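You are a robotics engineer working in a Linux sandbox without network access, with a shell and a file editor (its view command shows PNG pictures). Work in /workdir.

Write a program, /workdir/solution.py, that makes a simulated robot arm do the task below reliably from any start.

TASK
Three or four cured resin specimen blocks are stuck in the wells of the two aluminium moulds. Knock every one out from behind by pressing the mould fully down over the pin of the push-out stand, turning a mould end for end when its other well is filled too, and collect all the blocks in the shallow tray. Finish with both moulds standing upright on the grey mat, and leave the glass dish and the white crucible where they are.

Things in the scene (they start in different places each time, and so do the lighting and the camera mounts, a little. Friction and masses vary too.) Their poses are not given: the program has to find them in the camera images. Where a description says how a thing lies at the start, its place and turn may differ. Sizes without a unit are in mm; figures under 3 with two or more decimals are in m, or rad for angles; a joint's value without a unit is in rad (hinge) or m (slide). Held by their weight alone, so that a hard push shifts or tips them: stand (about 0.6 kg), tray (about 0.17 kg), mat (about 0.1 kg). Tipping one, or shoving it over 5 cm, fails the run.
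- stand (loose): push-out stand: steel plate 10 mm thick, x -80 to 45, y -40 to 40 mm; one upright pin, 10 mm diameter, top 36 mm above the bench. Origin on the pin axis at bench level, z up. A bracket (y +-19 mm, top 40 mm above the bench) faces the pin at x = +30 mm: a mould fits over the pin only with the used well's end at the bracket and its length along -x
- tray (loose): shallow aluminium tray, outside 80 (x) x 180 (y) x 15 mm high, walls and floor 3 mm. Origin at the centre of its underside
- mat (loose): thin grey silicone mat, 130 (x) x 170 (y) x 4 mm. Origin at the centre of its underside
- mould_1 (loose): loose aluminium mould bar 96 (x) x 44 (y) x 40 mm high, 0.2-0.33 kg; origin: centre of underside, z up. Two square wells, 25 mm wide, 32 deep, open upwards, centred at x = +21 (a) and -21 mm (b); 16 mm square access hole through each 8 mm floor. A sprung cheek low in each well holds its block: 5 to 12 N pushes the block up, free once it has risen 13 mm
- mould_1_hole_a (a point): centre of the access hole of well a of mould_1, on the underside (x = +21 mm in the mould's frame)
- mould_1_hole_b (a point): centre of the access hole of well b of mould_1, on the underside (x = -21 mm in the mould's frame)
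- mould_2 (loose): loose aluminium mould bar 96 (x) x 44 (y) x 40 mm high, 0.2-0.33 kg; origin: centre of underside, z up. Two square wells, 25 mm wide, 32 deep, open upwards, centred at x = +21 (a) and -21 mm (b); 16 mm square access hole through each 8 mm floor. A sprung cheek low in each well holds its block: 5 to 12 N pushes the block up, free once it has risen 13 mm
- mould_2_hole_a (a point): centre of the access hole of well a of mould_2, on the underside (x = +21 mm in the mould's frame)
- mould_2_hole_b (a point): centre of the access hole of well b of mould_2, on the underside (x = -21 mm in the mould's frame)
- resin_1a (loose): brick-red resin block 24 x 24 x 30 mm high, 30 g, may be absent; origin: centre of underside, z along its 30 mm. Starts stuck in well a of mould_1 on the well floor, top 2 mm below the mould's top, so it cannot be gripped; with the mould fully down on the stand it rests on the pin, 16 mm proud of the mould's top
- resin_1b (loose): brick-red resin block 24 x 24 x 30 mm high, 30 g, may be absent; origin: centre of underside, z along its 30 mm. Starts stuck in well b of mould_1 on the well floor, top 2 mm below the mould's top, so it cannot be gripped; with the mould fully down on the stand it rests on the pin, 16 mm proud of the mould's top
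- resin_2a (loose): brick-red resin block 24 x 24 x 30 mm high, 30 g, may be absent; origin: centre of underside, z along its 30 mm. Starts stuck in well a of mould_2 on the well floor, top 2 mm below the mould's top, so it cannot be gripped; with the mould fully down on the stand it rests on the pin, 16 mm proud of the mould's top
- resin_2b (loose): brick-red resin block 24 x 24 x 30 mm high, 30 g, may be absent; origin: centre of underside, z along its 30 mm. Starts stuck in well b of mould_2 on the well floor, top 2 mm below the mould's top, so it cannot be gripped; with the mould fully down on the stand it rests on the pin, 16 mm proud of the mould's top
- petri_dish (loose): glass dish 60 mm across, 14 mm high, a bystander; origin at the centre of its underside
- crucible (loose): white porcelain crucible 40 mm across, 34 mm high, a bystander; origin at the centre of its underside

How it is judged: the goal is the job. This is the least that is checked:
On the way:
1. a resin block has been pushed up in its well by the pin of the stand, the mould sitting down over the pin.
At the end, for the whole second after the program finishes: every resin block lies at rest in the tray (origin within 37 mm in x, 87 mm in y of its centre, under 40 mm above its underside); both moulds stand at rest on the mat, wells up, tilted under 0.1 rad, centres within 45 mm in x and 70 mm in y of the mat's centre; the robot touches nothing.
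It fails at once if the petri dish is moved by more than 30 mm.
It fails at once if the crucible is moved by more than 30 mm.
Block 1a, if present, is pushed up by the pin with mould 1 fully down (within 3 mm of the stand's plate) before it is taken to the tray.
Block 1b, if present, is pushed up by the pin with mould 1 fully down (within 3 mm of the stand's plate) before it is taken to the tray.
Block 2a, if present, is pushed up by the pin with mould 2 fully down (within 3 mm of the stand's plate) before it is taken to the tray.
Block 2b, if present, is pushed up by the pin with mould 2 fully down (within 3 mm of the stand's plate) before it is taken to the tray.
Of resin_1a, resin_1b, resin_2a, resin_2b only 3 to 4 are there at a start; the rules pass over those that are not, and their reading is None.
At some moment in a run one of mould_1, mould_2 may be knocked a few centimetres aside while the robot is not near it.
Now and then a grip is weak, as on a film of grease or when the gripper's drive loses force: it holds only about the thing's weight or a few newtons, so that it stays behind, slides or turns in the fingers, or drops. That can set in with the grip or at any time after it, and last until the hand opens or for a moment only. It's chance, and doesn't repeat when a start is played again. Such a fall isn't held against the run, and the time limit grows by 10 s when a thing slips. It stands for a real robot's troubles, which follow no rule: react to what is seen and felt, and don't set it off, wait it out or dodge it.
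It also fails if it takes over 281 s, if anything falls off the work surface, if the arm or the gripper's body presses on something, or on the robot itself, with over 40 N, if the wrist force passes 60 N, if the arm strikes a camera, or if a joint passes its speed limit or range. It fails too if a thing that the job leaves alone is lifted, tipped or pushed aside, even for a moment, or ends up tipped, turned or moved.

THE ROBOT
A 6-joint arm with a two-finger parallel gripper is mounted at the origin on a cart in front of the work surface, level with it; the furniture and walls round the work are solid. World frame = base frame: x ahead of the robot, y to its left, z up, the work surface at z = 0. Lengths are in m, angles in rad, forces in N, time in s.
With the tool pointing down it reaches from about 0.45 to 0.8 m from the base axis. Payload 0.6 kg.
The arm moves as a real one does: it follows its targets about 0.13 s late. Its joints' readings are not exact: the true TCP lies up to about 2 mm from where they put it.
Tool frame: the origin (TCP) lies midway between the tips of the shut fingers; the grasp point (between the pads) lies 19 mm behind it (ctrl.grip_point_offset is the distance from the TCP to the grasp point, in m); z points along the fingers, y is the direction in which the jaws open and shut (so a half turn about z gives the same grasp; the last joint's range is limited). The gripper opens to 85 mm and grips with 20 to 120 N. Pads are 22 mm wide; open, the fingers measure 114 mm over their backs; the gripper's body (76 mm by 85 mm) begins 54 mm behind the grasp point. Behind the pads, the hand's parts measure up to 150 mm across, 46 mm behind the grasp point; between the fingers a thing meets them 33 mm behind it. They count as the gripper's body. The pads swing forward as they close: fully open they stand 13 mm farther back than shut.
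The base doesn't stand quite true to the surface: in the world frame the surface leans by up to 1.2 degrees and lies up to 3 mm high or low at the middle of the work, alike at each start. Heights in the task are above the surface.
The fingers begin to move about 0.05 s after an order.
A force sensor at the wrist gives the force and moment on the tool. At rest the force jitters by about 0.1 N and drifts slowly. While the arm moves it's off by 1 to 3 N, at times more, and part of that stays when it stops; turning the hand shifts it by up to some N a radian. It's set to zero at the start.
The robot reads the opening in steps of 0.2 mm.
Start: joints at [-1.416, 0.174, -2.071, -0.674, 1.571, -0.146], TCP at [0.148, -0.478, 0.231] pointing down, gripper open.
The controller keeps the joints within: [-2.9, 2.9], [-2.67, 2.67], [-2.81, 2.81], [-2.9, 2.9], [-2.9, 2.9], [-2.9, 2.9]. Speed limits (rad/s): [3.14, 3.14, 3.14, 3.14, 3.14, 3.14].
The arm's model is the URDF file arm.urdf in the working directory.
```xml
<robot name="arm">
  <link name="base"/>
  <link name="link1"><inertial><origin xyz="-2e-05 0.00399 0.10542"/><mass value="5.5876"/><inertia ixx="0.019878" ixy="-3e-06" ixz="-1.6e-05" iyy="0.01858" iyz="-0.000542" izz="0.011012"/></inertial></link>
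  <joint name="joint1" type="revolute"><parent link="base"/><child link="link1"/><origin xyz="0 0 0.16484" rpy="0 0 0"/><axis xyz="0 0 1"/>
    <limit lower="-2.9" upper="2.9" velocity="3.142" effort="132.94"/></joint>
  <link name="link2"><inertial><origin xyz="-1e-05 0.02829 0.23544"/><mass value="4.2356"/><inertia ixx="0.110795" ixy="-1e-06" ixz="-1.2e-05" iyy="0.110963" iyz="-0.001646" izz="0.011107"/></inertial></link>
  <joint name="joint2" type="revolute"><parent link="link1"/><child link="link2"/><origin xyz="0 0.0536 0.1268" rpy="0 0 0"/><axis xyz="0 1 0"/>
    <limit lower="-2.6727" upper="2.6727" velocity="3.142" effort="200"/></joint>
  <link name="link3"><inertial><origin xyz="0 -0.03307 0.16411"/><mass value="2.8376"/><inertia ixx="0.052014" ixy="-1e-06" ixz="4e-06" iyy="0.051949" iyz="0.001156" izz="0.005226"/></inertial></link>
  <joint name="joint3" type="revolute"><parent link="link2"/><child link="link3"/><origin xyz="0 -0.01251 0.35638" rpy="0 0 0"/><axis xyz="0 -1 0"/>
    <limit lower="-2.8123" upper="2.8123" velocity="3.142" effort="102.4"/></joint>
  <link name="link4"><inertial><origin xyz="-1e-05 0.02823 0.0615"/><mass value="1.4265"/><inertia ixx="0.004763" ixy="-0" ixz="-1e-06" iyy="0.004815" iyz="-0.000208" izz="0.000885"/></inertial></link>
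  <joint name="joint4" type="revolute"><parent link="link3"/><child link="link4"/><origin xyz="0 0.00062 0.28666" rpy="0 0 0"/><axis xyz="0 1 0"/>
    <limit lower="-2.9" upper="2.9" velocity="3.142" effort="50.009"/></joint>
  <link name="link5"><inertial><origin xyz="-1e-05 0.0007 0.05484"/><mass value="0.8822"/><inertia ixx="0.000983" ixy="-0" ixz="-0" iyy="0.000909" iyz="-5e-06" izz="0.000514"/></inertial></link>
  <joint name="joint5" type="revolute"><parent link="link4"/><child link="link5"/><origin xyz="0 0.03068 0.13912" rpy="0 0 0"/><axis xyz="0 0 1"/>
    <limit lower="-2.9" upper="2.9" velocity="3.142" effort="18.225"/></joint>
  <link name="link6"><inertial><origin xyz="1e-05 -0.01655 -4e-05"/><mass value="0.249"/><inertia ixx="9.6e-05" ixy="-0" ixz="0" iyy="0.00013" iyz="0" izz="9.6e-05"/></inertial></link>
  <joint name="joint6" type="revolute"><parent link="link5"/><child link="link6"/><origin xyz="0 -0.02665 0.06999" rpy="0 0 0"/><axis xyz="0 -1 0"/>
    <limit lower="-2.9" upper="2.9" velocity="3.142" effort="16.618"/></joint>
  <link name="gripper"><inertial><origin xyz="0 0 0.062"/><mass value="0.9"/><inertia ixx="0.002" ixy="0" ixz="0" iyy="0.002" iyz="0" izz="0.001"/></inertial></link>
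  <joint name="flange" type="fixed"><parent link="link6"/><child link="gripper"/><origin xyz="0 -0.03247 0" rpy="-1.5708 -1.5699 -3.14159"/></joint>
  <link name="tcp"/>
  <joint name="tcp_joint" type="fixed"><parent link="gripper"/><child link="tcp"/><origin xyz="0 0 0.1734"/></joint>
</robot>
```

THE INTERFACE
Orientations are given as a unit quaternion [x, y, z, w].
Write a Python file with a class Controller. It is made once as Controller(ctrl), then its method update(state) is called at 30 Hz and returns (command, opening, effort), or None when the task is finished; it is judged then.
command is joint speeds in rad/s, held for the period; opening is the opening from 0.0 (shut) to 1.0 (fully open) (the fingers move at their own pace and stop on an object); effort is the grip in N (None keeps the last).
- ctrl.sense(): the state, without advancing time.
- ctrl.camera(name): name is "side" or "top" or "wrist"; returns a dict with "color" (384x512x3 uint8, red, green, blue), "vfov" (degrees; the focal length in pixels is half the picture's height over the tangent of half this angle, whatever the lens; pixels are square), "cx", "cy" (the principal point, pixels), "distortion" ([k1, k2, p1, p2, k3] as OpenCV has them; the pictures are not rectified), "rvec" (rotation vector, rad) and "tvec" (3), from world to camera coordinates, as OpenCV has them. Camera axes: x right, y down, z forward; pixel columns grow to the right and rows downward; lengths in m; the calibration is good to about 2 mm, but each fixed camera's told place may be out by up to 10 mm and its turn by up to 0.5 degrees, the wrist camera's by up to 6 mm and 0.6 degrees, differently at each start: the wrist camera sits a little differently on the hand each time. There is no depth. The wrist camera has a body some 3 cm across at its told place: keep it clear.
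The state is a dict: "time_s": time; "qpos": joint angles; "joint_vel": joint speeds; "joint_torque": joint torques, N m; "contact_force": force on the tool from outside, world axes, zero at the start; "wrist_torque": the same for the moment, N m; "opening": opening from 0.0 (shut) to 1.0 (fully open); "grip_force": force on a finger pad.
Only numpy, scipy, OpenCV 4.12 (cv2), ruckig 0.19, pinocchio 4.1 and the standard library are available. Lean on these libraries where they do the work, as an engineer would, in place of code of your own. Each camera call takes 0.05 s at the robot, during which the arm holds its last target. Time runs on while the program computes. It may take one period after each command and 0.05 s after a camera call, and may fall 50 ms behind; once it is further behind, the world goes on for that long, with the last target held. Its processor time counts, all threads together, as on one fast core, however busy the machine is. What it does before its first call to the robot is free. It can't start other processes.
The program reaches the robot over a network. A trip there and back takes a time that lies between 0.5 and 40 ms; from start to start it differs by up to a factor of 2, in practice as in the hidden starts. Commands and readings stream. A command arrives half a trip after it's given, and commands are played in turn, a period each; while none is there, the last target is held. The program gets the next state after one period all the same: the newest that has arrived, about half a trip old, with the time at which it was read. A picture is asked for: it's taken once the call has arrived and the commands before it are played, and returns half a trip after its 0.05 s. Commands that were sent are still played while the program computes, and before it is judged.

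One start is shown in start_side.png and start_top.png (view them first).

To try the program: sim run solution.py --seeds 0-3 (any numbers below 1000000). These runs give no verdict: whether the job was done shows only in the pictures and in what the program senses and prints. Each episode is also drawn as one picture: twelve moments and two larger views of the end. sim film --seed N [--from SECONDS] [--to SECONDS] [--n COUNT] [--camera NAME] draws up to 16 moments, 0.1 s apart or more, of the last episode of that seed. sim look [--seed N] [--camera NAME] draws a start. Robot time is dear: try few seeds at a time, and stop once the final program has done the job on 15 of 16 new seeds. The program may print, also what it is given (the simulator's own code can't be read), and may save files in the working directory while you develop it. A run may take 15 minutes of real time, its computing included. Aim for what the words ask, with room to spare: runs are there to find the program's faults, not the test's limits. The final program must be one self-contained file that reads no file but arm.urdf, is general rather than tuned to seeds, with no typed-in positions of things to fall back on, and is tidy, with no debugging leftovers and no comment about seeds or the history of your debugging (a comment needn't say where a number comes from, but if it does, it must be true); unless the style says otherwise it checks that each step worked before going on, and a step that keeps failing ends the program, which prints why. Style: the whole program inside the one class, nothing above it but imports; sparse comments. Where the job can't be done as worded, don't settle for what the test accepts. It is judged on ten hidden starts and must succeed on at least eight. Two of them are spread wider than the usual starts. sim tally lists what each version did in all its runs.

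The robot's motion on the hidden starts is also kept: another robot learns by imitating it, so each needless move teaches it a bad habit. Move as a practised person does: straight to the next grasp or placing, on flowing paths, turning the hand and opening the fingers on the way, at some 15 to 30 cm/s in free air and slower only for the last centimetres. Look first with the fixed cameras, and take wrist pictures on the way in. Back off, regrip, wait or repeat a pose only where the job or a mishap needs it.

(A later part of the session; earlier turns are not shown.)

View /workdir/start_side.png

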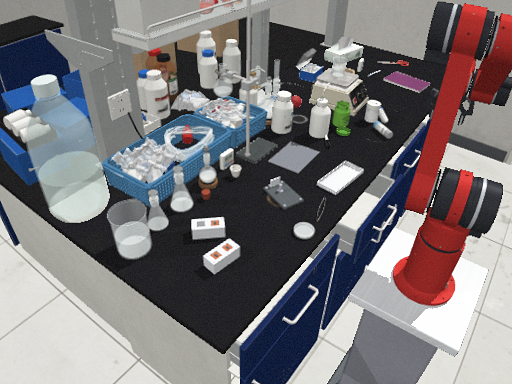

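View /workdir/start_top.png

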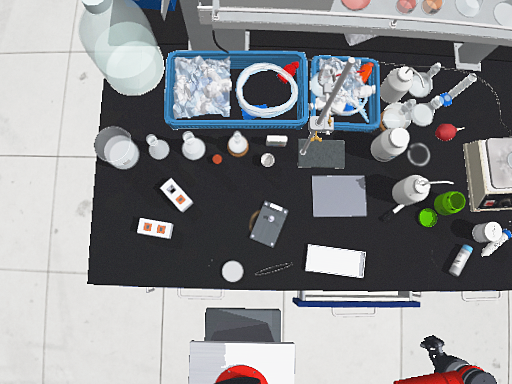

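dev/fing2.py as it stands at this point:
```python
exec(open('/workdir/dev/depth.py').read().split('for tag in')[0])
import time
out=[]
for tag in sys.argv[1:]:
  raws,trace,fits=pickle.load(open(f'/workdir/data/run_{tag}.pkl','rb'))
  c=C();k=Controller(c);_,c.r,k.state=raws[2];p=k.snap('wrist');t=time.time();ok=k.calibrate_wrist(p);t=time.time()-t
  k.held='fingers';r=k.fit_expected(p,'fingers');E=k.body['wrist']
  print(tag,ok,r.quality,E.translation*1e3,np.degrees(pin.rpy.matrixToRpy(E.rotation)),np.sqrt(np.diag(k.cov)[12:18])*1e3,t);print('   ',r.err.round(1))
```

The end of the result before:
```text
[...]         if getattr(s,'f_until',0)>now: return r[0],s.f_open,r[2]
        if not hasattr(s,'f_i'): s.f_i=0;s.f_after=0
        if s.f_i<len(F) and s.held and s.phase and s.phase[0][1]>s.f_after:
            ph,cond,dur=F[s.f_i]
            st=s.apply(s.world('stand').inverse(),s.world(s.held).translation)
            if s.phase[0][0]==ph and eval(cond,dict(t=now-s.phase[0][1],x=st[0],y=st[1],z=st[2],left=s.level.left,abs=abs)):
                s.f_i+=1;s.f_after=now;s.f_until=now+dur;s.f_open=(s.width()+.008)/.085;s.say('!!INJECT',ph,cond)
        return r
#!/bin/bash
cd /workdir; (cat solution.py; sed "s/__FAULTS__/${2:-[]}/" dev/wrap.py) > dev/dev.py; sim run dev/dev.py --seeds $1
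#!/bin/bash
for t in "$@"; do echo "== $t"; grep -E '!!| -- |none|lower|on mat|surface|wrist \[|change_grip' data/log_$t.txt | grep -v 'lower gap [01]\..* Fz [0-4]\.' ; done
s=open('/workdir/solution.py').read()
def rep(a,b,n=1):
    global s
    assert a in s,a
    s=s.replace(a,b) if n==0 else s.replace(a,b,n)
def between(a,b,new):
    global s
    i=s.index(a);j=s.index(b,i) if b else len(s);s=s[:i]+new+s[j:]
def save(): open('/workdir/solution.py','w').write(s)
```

```bash
cd /workdir && sed -n 1200,1290p solution.py; sim tally; cat dev/tr.py dev/show.py; ls data | tail -30
```

```text
            self.unseen = True
            self.body["block"] = max(self.body["stand"], self.body["tray"], key=lambda pose: np.linalg.norm(
                pose.translation - self.body["block"].translation))
            raise self.Mishap("the block cannot be found")
        x, y, _ = self.apply(self.body["tray"].inverse(), place)
        if abs(x) < 0.03 and abs(y) < 0.08:
            self.stored.append((x, y))
            self.lost = None
            return
        self.body["block"] = self.pose(*place[:2])
        if not close:
            raise self.Mishap("the block has rolled away")
        pose, height = self.locate_block(picture, place)
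        middle = self.apply(pose, (0, 0, height / 2))
        for name, end in itertools.product(self.MOULDS, (1, -1)):
            x, y, z = self.apply(self.body[name].inverse(), middle)
            if np.hypot(x - end * self.WELL, y) < 0.005 and z < 0.046:
                self.filled[name][end], self.lost = True, None
                return
        yield from self.pick_stray(middle, self.yaw(pose), height)

    def pick_stray(self, middle, yaw, height):
        def cost(option):
            skew, quarter, raised = option
            hand = block * self.pose(0, 0, height - 0.012 + raised, skew + quarter * np.pi / 2)
            return (self.turning(self.twist_now(), hand) + 300 * self.crowding(hand) + 8 * abs(skew) + 600 * raised
                    + 30 * self.fingers_blocked(hand, 0.046, "block")), hand

        block = self.body["surface"] * self.pose(*middle[:2], middle[2] - height / 2, yaw)
        options = itertools.product((0, -0.3, 0.3, -0.6, 0.6), range(4), (0, 0.006))
        _, goal = min(map(cost, options), key=lambda pair: pair[0])
        self.open_to(0.046)
        self.head(goal)
        self.climb(max(goal.translation[2] + 0.03, self.bench() + 0.07))
        yield from self.near(0.1)
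        if (yield from self.lower(goal.translation[2], 0.06)) > 0.008:
            raise self.Mishap("the fingers met something on the way down to the block")
        self.lost = None
        yield from self.grip_block(block, (0.02, 0.037))

    # ---- the job

    def todo(self):
        return [name for name in self.MOULDS if self.wells(name) or not self.is_parked(name)]

    def step(self):
        if self.lost:
            yield from self.recover()
        elif self.held == "block":
            yield from self.drop_block()
        elif self.held:
            yield from self.press(self.held) if self.wells(self.held) else self.park(self.held)
        else:
            stand = self.body["stand"].translation
            name = min(self.todo(), key=lambda name: np.linalg.norm(self.body[name].translation - stand))
            if self.is_down(name) and self.filled[name][self.pinned(name)]:
                yield from self.take_block(name)
            else:
                yield from self.pick_mould(name)

    def job(self):
        try:
            self.survey()
        except self.Mishap as mishap:
            print(f"Stopped: {mishap}")
            return
        self.start_motion()
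        yield from self.pass_over_stand()
        failures = {}
        while self.lost or self.held or self.todo():
            try:
                yield from self.step()
                if not (self.lost or self.held or self.todo()):
                    yield from self.leave(0.11, 0.1)
                    yield from self.look(*self.MOULDS)
            except self.Mishap as mishap:
                stage = (len(self.stored), len(self.todo()))
                failures[stage] = failures.get(stage, 0) + 1
                if failures[stage] >= self.MAX_TRIES:
                    print(f"Stopped: {mishap}")
                    return
                print(f"{self.state['time_s']:.1f} s: {mishap}")
        yield from self.wait(0.2)
version 1, dev/probe0.py: 2 runs, on seeds 1-2; peak wrist force 0 N, highest fall 0 mm, largest shift of a thing to be left alone 0 mm
version 2, dev/probe1.py: 1 runs, on seeds 2; peak wrist force 11 N, highest fall 1 mm, largest shift of a thing to be left alone 0 mm
version 3, dev/dev.py: 1 runs, on seeds 2; peak wrist force 6 N, highest fall 0 mm, largest shift of a thing to be left alone 0 mm
version 4, dev/dev.py: 1 runs, on seeds 2; peak wrist force 10 N, highest fall 0 mm, largest shift of a thing to be left alone 0 mm
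version 5, dev/dev.py: 1 runs, on seeds 2; peak wrist force 26 N, highest fall 1 mm, largest shift of a thing to be left alone 0 mm
version 6, dev/dev.py: 1 runs, on seeds 2; peak wrist force 25 N, highest fall 0 mm, largest shift of a thing to be left alone 0 mm
version 7, dev/dev.py: 4 runs, on seeds 10-13; peak wrist force 32 N, highest fall 1 mm, largest shift of a thing to be left alone 0 mm
version 8, dev/dev.py: 3 runs, on seeds 10-12; peak wrist force 22 N, highest fall 1 mm, largest shift of a thing to be left alone 0 mm
version 9, dev/dev.py: 2 runs, on seeds 14-15; peak wrist force 18 N, highest fall 58 mm, largest shift of a thing to be left alone 0 mm
version 10, dev/dev.py: 2 runs, on seeds 14-15; peak wrist force 27 N, highest fall 33 mm, largest shift of a thing to be left alone 0 mm
The program as it stands hasn't run.
import pickle,numpy as np,sys
exec(open('dev/a1.py').read().split('l,P=')[0])
np.set_printoptions(precision=1,suppress=True,linewidth=200)
r,t,f=pickle.load(open(f'data/run_{sys.argv[1]}.pkl','rb'))
for s in t:
    if float(sys.argv[2])<s['time_s']<float(sys.argv[3]):print(round(s['time_s'],2),fk(s['qpos'])[:3,3]*1e3,(fk(s['q'])[:3,3]*1e3).round(1),s['contact_force'],round(s['opening']*85,1),round(s['grip_force'],1))
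import pickle,sys,numpy as np,cv2
exec(open('/workdir/solution.py').read())
raws,trace,fits=pickle.load(open(f'/workdir/data/run_{sys.argv[1]}.pkl','rb'))
ids=[int(a) for a in sys.argv[2:]];out=[]
class C:
    def camera(s,n):return s.r
c=C();k=Controller(c)
for i in ids:
    n,c.r,k.state=raws[i];p=k.snap(n);im=cv2.merge([p.blue,p.green,p.red]).clip(0,255).astype('u1').copy()
    last={f[1]:f for f in fits if f[0]==i}
    for _,name,T,q,ok,st in last.values():
        if name not in k.models: continue
        T=pin.SE3(T);rows=k.models[name].fine;v=T.inverse().translation-rows[:,:3];rows=rows[((v*rows[:,3:6]).sum(1)>0)]
        for u in k.pixels(p,k.apply(T,rows[:,:3])):
            if 0<=u[0]<511 and 0<=u[1]<383: cv2.circle(im,(int(u[0]*16),int(u[1]*16)),12,(0,255,0) if ok else (0,0,255),-1,cv2.LINE_AA,4)
    cv2.putText(im,f"#{i} t={k.state['time_s']:.1f} "+' '.join(f'{n}:{f[3]:.2f}' for n,f in last.items()),(3,15),0,.5,(0,255,255));out.append(im)
while len(out)%3:out.append(out[0]*0)
cv2.imwrite('/workdir/m.png',np.vstack([np.hstack(out[i:i+3]) for i in range(0,len(out),3)]))
log_1903.txt
log_2009.txt
log_2011.txt
log_2013.txt
log_2018.txt
log_2363.txt
log_2364.txt
log_2367.txt
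log_2571.txt
log_2572.txt
log_2722.txt
log_2723.txt
probe1.pkl
run_1652.pkl
run_1743.pkl
run_1810.pkl
run_1903.pkl
run_2009.pkl
run_2011.pkl
run_2013.pkl
run_2018.pkl
run_2363.pkl
run_2364.pkl
run_2367.pkl
run_2571.pkl
run_2572.pkl
run_2722.pkl
run_2723.pkl
start_0_1028.pkl
start_1_1027.pkl
```

```bash
cd /workdir && grep -n -A14 'INJECT park' data/log_2723.txt data/log_2722.txt | cut -c1-200 | head -60
```

```text
data/log_2723.txt:153: 75.97 !!INJECT park t>0.3
data/log_2723.txt-154- 76.71       #38 wrist mould A -- q=0.14 n=54  
data/log_2723.txt-155- 76.79 >> set_down mould A
data/log_2723.txt-156- 77.39    lower gap 57.9 Fz 23.0 Fxy 9.1 xyerr [0.8 4.1]
data/log_2723.txt-157- 77.42       #39 top tray OK q=0.79 n=68 d=[-0.1 -0.3 -0. ] dyaw=-0.0 
data/log_2723.txt-158- 77.51 !!MISHAP mould A came to rest too high
data/log_2723.txt-159- 77.51 >> recover
data/log_2723.txt-160- 78.28       #40 wrist stand -- q=0.07 n=37  
data/log_2723.txt-161- 78.28       #40 wrist mould A -- q=0.05 n=93  
data/log_2723.txt-162- 78.28       !!reset mould A [ 612. -175.   34.] [-8. 28. 28.]
data/log_2723.txt-163- 78.28       #40 wrist mould A OK q=0.95 n=93 d=[-0.8  0.9  0.6] dyaw=0.1 
data/log_2723.txt-164- 78.28 >> pick_mould mould A
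data/log_2723.txt-165- 79.67       #41 wrist mould A OK q=1.00 n=67 d=[-0.4 -0.4  1.6] dyaw=0.1 
data/log_2723.txt-166- 81.82    lower gap 1.2 Fz 2.1 Fxy 1.5 xyerr [-0.5 -0.1]
data/log_2723.txt-167- 82.22    width 42.7 73.50700736045837
--
data/log_2722.txt:115: 70.23 !!INJECT park t>0.3
data/log_2722.txt-116- 70.53       !!reset mould B [561. -36.   0.] [   0.    0. -178.]
data/log_2722.txt-117- 70.53 !!MISHAP mould B slipped out of the fingers
data/log_2722.txt-118- 70.53 >> recover
data/log_2722.txt-119- 71.90       #29 wrist stand OK q=0.88 n=64 d=[-3.6  0.5  0.1] dyaw=0.1 
data/log_2722.txt-120- 71.90       #29 wrist mould B -- q=0.07 n=93  
data/log_2722.txt-121- 71.90 >> roll_over mould B
data/log_2722.txt-122- 73.72       !!reset mould B [551. -76.   0.] [ 0. -0. 17.]
data/log_2722.txt-123- 76.07    lower gap 0.8 Fz 0.8 Fxy 2.3 xyerr [-0.7 -0.1]
data/log_2722.txt-124- 76.40    width 38.3 73.28673541545868
data/log_2722.txt-125- 81.17    lower gap 1.2 Fz -1.3 Fxy 1.6 xyerr [-0.1 -0.3]
data/log_2722.txt-126- 81.17       !!reset mould B [446. 242.   0.] [ 0. -0. 16.]
data/log_2722.txt-127- 82.43 !!MISHAP mould B had fallen over
data/log_2722.txt-128- 82.43 >> recover
data/log_2722.txt-129- 84.17       #31 wrist stand none q=0.00 n=17
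```

```bash
cd /workdir && sed -n 138,153p data/log_2723.txt | cut -c1-200; python dev/tr.py 2723 74.6 77.6; python dev/show.py 2723 36 37 38 39 40 41
cat > dev/fxy.py <<'E'
import pickle,numpy as np,sys
np.set_printoptions(precision=1,suppress=True,linewidth=200)
for tag in sys.argv[1:]:
    r,t,f=pickle.load(open(f'data/run_{tag}.pkl','rb'))
    seg=[];
    for s in t+[dict(held=None)]:
        if s['held'] and s['held'].startswith('mould'): seg.append(s)
        elif seg:
            F=np.array([x['contact_force'] for x in seg]);w=np.array([x['opening']*85 for x in seg])
            d=np.linalg.norm(F[:,:2]-F[0,:2],axis=1);m=np.array([d[i:i+4].min() for i in range(len(d))])
            print(tag,round(seg[0]['time_s'],1),len(seg),'Fxy max %.1f sustained %.1f at %.2f'%(d.max(),m.max(),seg[m.argmax()]['time_s']),'w',w[0].round(1),w.min().round(1),w.max().round(1));seg=[]
E
python dev/fxy.py 2363 2364 2367 2571 2722 2723
```

View /workdir/m.png

```text
 69.22 >> pick_mould mould A
 70.96       #35 wrist mould A OK q=0.80 n=71 d=[0.8 1.6 0.1] dyaw=0.0 
 71.94    lower gap 0.7 Fz 1.9 Fxy 3.1 xyerr [-0.7 -0.5]
 72.21    width 42.7 74.97020959854126
 72.67 >> park mould A
 72.78       !!reset mould A [478. -37.  10.] [  0.  -0. 143.]
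 72.78 !!MISHAP mould A slipped out of the fingers
 72.78 >> recover
 73.58       #36 wrist stand OK q=1.00 n=57 d=[ 0.2 -0.3 -0. ] dyaw=-0.1 
 73.58       #36 wrist mould A OK q=0.93 n=93 d=[ 2.2 -0.6 -0. ] dyaw=-0.9 
 73.58 >> pick_mould mould A
 73.72       #37 wrist mould A OK q=0.93 n=89 d=[ 0.1 -0.   0. ] dyaw=0.0 
 74.91    lower gap 0.5 Fz 2.1 Fxy 1.6 xyerr [-0.3  0. ]
 75.17    width 42.7 74.01785016059875
 75.64 >> park mould A
 75.97 !!INJECT park t>0.3
74.61 [482.3 -38.4  56.1] [480.7 -38.   37.5] [-0.6 -0.8  0.5] 58.0 0.0
74.64 [482.3 -38.4  52.1] [480.7 -38.   33.5] [-0.2 -0.7 -0.6] 58.0 0.0
74.67 [482.2 -38.4  48.1] [480.7 -38.   30. ] [-0.1 -0.4  0.4] 58.0 0.0
74.71 [481.9 -38.3  43.9] [480.7 -38.   27.2] [ 0.2 -0.4 -0.1] 58.0 0.0
74.74 [481.6 -38.2  39.7] [480.7 -38.   25.5] [0.3 0.6 1.1] 58.0 0.0
74.78 [481.3 -38.2  35.7] [480.7 -38.   24.7] [-0.5  0.4  1.4] 58.0 0.0
74.81 [481.1 -38.2  32. ] [480.7 -38.   24.5] [-0.3 -0.   1.6] 58.0 0.0
74.84 [480.9 -38.1  28.8] [480.7 -38.   24.5] [-0.2 -0.6  1.5] 58.0 0.0
74.88 [480.6 -38.   26.5] [480.7 -38.   24.5] [-1.1  0.6  0.5] 58.0 0.0
74.91 [480.4 -38.   25. ] [480.7 -38.   24.5] [-0.8  0.8  0.3] 58.0 0.0
74.94 [480.5 -38.   24.4] [480.7 -38.   24.5] [-0.8  0.2 -0.1] 58.0 0.0
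74.97 [480.9 -38.1  24.4] [480.7 -38.   24.5] [-0.5 -0.3 -0.3] 56.5 0.0
75.01 [481.2 -38.2  24.7] [480.7 -38.   24.5] [-0.3  0.2 -0.1] 52.1 0.0
75.04 [481.5 -38.3  24.9] [480.7 -38.   24.5] [-0.8  0.2  0.5] 47.3 0.0
75.08 [481.8 -38.6  25.4] [480.7 -38.   24.5] [-1.  -0.5  6.2] 42.9 60.8
75.11 [482.2 -38.4  25.5] [480.7 -38.   24.5] [ 0.6  0.1 -1.4] 42.7 73.2
75.14 [482.  -38.4  25.4] [480.7 -38.   24.5] [ 0.2 -0.1  1. ] 42.7 73.8
75.17 [481.9 -38.4  25.4] [480.7 -38.   24.5] [-1.6  0.8  4.7] 42.7 74.0
75.21 [482.  -38.4  25.4] [480.7 -38.   25. ] [-1.5  0.3  1.8] 42.7 74.0
75.24 [481.9 -38.4  25.4] [480.7 -38.   26.1] [-1.6  0.7  3.6] 42.7 74.0
75.28 [482.  -38.4  25.4] [480.7 -38.   28. ] [-1.5  0.7  3.1] 42.7 74.0
75.31 [481.9 -38.4  25.4] [480.7 -38.   30.3] [0.  0.3 1.1] 42.7 73.9
75.34 [481.6 -38.4  25.4] [480.7 -38.   32.6] [ 0.   0.1 -0.6] 42.7 73.6
75.38 [480.5 -38.3  25.5] [480.7 -38.   35. ] [-0.1 -0.  -3. ] 42.7 73.4
75.41 [479.4 -38.   26.1] [480.7 -38.   37.3] [-1.2  0.4 -4.6] 42.7 73.3
75.44 [478.8 -37.8  27.5] [480.7 -38.   39.7] [-1.9  0.4 -5.1] 42.7 73.2
75.47 [479.1 -37.8  29.9] [480.7 -38.   42.5] [-1.8 -0.2 -4.3] 42.7 73.3
75.51 [479.8 -38.1  32.7] [480.7 -38.   46. ] [-1.2 -0.  -3.2] 42.7 73.3
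75.54 [480.4 -38.2  35.6] [480.7 -38.   50.3] [-1.6  1.2 -3. ] 42.7 73.3
75.58 [480.6 -38.2  38.4] [480.7 -38.   55.3] [-1.3  1.  -2.6] 42.7 73.3
75.61 [480.4 -38.2  41.1] [480.7 -38.   60.4] [-1.1  0.  -2.4] 42.7 73.3
75.64 [480.  -38.1  44.1] [480.8 -38.1  65.3] [-1.   0.4 -2.9] 42.7 73.3
75.67 [479.7 -38.1  47.8] [481.  -38.3  69.7] [-2.2  0.6 -3.2] 42.7 73.3
75.71 [479.6 -38.   52.2] [481.7 -39.   73.1] [-2.3 -0.6 -3.9] 42.7 73.3
75.74 [479.9 -38.   57.1] [483.1 -40.4  75.5] [-2.3 -0.3 -4.3] 42.7 73.3
75.78 [480.3 -38.1  62. ] [485.3 -42.6  76.7] [-1.2 -0.8 -3.5] 42.7 73.3
75.81 [480.6 -38.3  66.5] [488.1 -45.4  77. ] [-1.8 -0.2 -2.3] 42.7 73.3
75.84 [481.2 -38.7  70.2] [491.3 -48.6  76.6] [-2.1 -0.5 -1.8] 42.7 73.3
75.88 [482.4 -39.7  73.1] [494.8 -52.   75.8] [-2.7  0.1 -2. ] 42.7 73.3
75.91 [484.3 -41.4  75.1] [498.3 -55.4  75.2] [-3.   0.4 -1.4] 42.7 73.3
75.94 [486.7 -43.8  76.2] [501.8 -58.8  74.9] [-2.7  1.1 -0.7] 42.7 73.3
75.97 [489.3 -46.6  76.5] [505.2 -62.3  74.9] [-2.5  1.9 -2.3] 42.7 73.3
76.01 [492.2 -49.7  76.5] [508.7 -65.7  74.9] [-2.9  0.9 -1.3] 42.7 73.3
76.04 [495.5 -52.9  76.2] [512.2 -69.1  74.9] [-1.7 -1.  -1.6] 42.7 73.4
76.08 [498.6 -56.2  75.8] [515.7 -72.5  74.9] [-2.6  0.8 -2.2] 44.2 3.3
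76.11 [502.2 -59.7  75.9] [519.2 -76.   74.9] [-3.3  0.2 -0.4] 48.6 0.0
76.14 [506.2 -63.2  76.3] [522.7 -79.4  74.9] [ 0.1 -0.9  0.2] 50.5 0.0
76.17 [509.6 -66.7  76.3] [526.1 -82.8  74.9] [-2.6  0.6  1.8] 49.3 0.2
76.21 [512.4 -69.9  75.7] [529.6 -86.2  74.9] [-5.6  2.   3.8] 45.1 25.0
76.24 [515.6 -73.1  75.8] [533.1 -89.7  74.9] [-5.6  4.   6.6] 42.5 62.3
76.28 [519.8 -76.1  76.1] [536.6 -93.1  74.9] [-2.3  2.7  3.9] 42.4 62.3
76.31 [523.5 -79.5  76.2] [540.1 -96.5  74.9] [-3.3  1.   4. ] 42.4 62.9
76.34 [526.9 -83.1  76.1] [543.6 -99.9  74.9] [-2.9  0.6  4.2] 42.4 63.6
76.38 [530.2 -86.7  76. ] [ 547.  -103.3   74.9] [-2.4  0.5  4.7] 42.4 63.9
76.41 [533.7 -90.   76. ] [ 550.5 -106.8   74.9] [-0.9  2.2  2.7] 42.4 63.6
76.44 [537.2 -93.3  76. ] [ 554.  -110.2   74.9] [-2.2  2.9  2.5] 42.4 63.7
76.47 [540.7 -96.7  76. ] [ 557.5 -113.6   74.9] [-1.9  2.2  2.7] 42.4 63.7
76.51 [ 544.1 -100.1   75.9] [ 561.  -117.    74.9] [-1.6  1.5  3.4] 42.4 63.7
76.54 [ 547.6 -103.6   75.9] [ 564.4 -120.5   74.9] [-0.9  1.   3.4] 42.4 63.6
76.58 [ 551.  -106.6   75.7] [ 567.9 -123.9   74.9] [-5.   3.2  4.7] 42.4 64.2
76.61 [ 554.4 -109.6   75.6] [ 571.4 -127.3   74.9] [-3.9  3.9  5.9] 42.4 64.1
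76.64 [ 558.  -112.6   75.6] [ 574.9 -130.7   74.9] [-3.9  4.3  5. ] 42.4 64.8
76.67 [ 561.5 -115.8   75.5] [ 578.4 -134.2   74.9] [-3.2  3.8  4.9] 42.4 64.7
76.71 [ 565.  -119.4   75.6] [ 581.9 -137.6   74.9] [-2.6  2.8  4. ] 42.4 64.4
76.79 [ 573.4 -128.4   75.7] [ 585.3 -141.    74.9] [ 0.2 -0.6  2.9] 42.4 63.6
76.83 [ 575.4 -131.2   75.7] [ 588.8 -144.4   74.9] [-0.5 -0.1  1.2] 42.4 63.9
76.86 [ 577.3 -132.9   75.5] [ 592.3 -147.9   74.9] [-2.6  1.9  5.9] 42.4 65.1
76.89 [ 579.9 -134.3   75.3] [ 595.8 -151.3   74.9] [-4.8  4.7  6.2] 42.4 65.2
76.92 [ 582.9 -136.5   75.3] [ 599.3 -154.7   74.9] [-2.4  5.3  4.3] 42.4 65.0
76.96 [ 586.1 -139.6   75.2] [ 602.8 -158.1   74.9] [-1.5  3.7  2.8] 42.4 64.6
76.99 [ 589.4 -143.4   75.2] [ 606.2 -161.6   74.9] [-2.3  2.8  1.7] 42.4 64.3
77.03 [ 592.8 -147.2   75.2] [ 609.7 -165.    74.9] [0.5 2.6 0.6] 42.4 64.3
77.06 [ 596.1 -150.7   75.1] [ 613.1 -168.3   74.9] [0.8 1.5 1.2] 42.2 64.4
77.09 [ 599.4 -154.1   74.8] [ 616.1 -171.3   74.9] [-1.6  0.8  0.8] 42.2 64.5
77.12 [ 602.8 -157.3   74.6] [ 618.6 -173.8   74.9] [-0.6  3.   5.4] 42.2 65.0
77.16 [ 606.2 -160.6   74.7] [ 620.3 -175.5   74.9] [-0.2  2.2  4.2] 42.2 65.0
77.19 [ 609.5 -164.    74.7] [ 621.3 -176.4   74.4] [0.3 0.6 3. ] 42.2 65.0
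77.22 [ 612.4 -167.3   74.6] [ 621.7 -176.9   73.2] [ 2.  -0.4  3.3] 42.2 64.8
77.26 [ 615.  -170.1   74.5] [ 621.8 -177.    71. ] [0.5 0.  3.5] 42.2 64.8
77.29 [ 617.2 -171.8   74.6] [ 621.8 -177.    67.9] [-3.4  3.8  8.5] 42.2 66.6
77.33 [ 619.2 -172.4   74.8] [ 621.8 -177.    64.1] [-5.8  4.7 10.7] 42.2 66.3
77.36 [ 620.9 -172.7   74.7] [ 621.8 -177.    74.7] [-8.   6.4 16.5] 42.2 66.5
77.39 [ 622.6 -172.8   74.5] [ 621.8 -177.    74.7] [-9.4  8.5 23. ] 42.2 66.5
77.42 [ 624.1 -172.9   74.3] [ 621.8 -177.    74.7] [-9.4  8.9 28.6] 42.2 66.4
77.51 [ 621.6 -174.    72.5] [ 621.8 -176.9   74.8] [0.8 0.  0.1] 50.3 0.2
77.54 [ 619.5 -175.7   71.6] [ 621.8 -176.7   75.2] [-1.8 -2.9 -1.1] 54.1 0.0
77.58 [ 619.3 -176.7   71.7] [ 621.7 -176.1   76.4] [-0.2 -2.5 -1. ] 54.7 0.0
2363 5.3 96 Fxy max 5.3 sustained 2.2 at 5.98 w 42.7 42.7 42.7
2363 15.8 77 Fxy max 4.0 sustained 2.4 at 18.34 w 42.7 42.7 42.7
2363 21.9 95 Fxy max 3.2 sustained 1.8 at 24.45 w 42.7 42.7 42.7
2363 32.2 14 Fxy max 1.9 sustained 0.6 at 32.31 w 42.7 40.3 43.5
2363 35.2 14 Fxy max 2.7 sustained 1.6 at 35.38 w 42.7 40.3 43.5
2363 38.3 73 Fxy max 3.7 sustained 1.7 at 39.36 w 42.7 42.7 42.7
2363 44.8 157 Fxy max 4.2 sustained 3.6 at 46.72 w 42.7 42.7 42.7
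2363 57.5 84 Fxy max 3.4 sustained 1.3 at 58.42 w 42.7 42.7 42.7
2364 5.6 108 Fxy max 4.4 sustained 2.7 at 8.88 w 42.7 42.5 43.5
2364 15.5 79 Fxy max 3.3 sustained 1.6 at 16.98 w 42.7 42.7 42.7
2364 22.7 117 Fxy max 5.7 sustained 1.7 at 23.22 w 42.7 42.7 42.7
2364 32.4 118 Fxy max 3.3 sustained 2.7 at 34.71 w 42.7 42.7 42.7
2364 42.7 70 Fxy max 5.7 sustained 2.1 at 43.67 w 42.7 42.7 42.9
2367 4.7 81 Fxy max 5.1 sustained 2.7 at 5.17 w 42.7 42.7 42.7
2367 14.5 76 Fxy max 3.7 sustained 2.1 at 14.74 w 42.7 42.7 42.7
2367 20.9 96 Fxy max 3.9 sustained 2.6 at 23.73 w 42.7 42.7 42.7
2367 31.1 76 Fxy max 3.4 sustained 2.1 at 33.03 w 42.7 42.7 42.7
2367 37.3 103 Fxy max 4.5 sustained 4.5 at 40.83 w 42.7 42.7 42.7
2367 48.1 85 Fxy max 4.8 sustained 1.8 at 48.30 w 42.7 42.7 42.7
2571 5.3 137 Fxy max 4.7 sustained 2.7 at 7.61 w 42.7 42.7 42.7
2571 17.9 129 Fxy max 4.8 sustained 3.8 at 18.03 w 43.3 42.4 43.6
2571 26.1 74 Fxy max 6.6 sustained 6.6 at 28.57 w 42.7 42.7 42.7
2571 33.4 147 Fxy max 6.1 sustained 3.1 at 33.94 w 42.5 42.5 42.5
2722 5.2 134 Fxy max 4.4 sustained 2.9 at 5.58 w 42.5 42.5 42.5
2722 16.4 47 Fxy max 3.6 sustained 1.9 at 17.43 w 42.7 42.7 50.5
2722 27.3 123 Fxy max 7.7 sustained 2.0 at 29.00 w 42.7 42.7 42.7
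2722 38.4 82 Fxy max 4.0 sustained 2.1 at 41.16 w 42.7 42.7 42.7
2722 45.6 117 Fxy max 3.4 sustained 2.0 at 46.19 w 42.5 42.5 42.5
2722 55.6 75 Fxy max 4.6 sustained 2.4 at 56.42 w 42.5 39.8 50.5
2722 69.4 33 Fxy max 3.1 sustained 2.5 at 70.27 w 42.7 40.0 50.5
2722 76.4 143 Fxy max 3.2 sustained 1.7 at 76.67 w 38.3 38.3 38.3
2722 85.9 106 Fxy max 4.6 sustained 1.9 at 86.70 w 42.7 42.7 42.7
2723 5.1 139 Fxy max 3.5 sustained 2.6 at 8.03 w 42.7 42.7 42.7
2723 15.7 53 Fxy max 5.0 sustained 3.9 at 16.26 w 42.5 42.4 50.3
2723 21.4 42 Fxy max 2.8 sustained 2.8 at 21.67 w 42.7 42.7 42.7
2723 29.5 17 Fxy max 1.4 sustained 0.7 at 29.76 w 42.7 42.2 43.6
2723 32.4 81 Fxy max 4.9 sustained 2.8 at 33.71 w 42.7 42.7 42.7
2723 39.8 121 Fxy max 3.0 sustained 1.7 at 40.38 w 42.7 42.7 42.7
2723 50.0 70 Fxy max 7.0 sustained 2.3 at 51.67 w 42.5 39.8 50.5
2723 61.5 119 Fxy max 4.8 sustained 3.4 at 65.07 w 42.7 42.7 42.7
2723 72.2 17 Fxy max 2.4 sustained 1.6 at 72.74 w 42.7 42.4 43.6
2723 75.2 65 Fxy max 8.5 sustained 8.5 at 77.36 w 42.7 42.2 50.5
2723 82.2 47 Fxy max 6.0 sustained 6.0 at 83.80 w 42.7 42.7 42.7
2723 89.4 71 Fxy max 6.5 sustained 6.5 at 91.78 w 42.7 42.7 42.7
2723 96.8 66 Fxy max 3.4 sustained 2.2 at 97.67 w 42.7 42.7 42.7
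```

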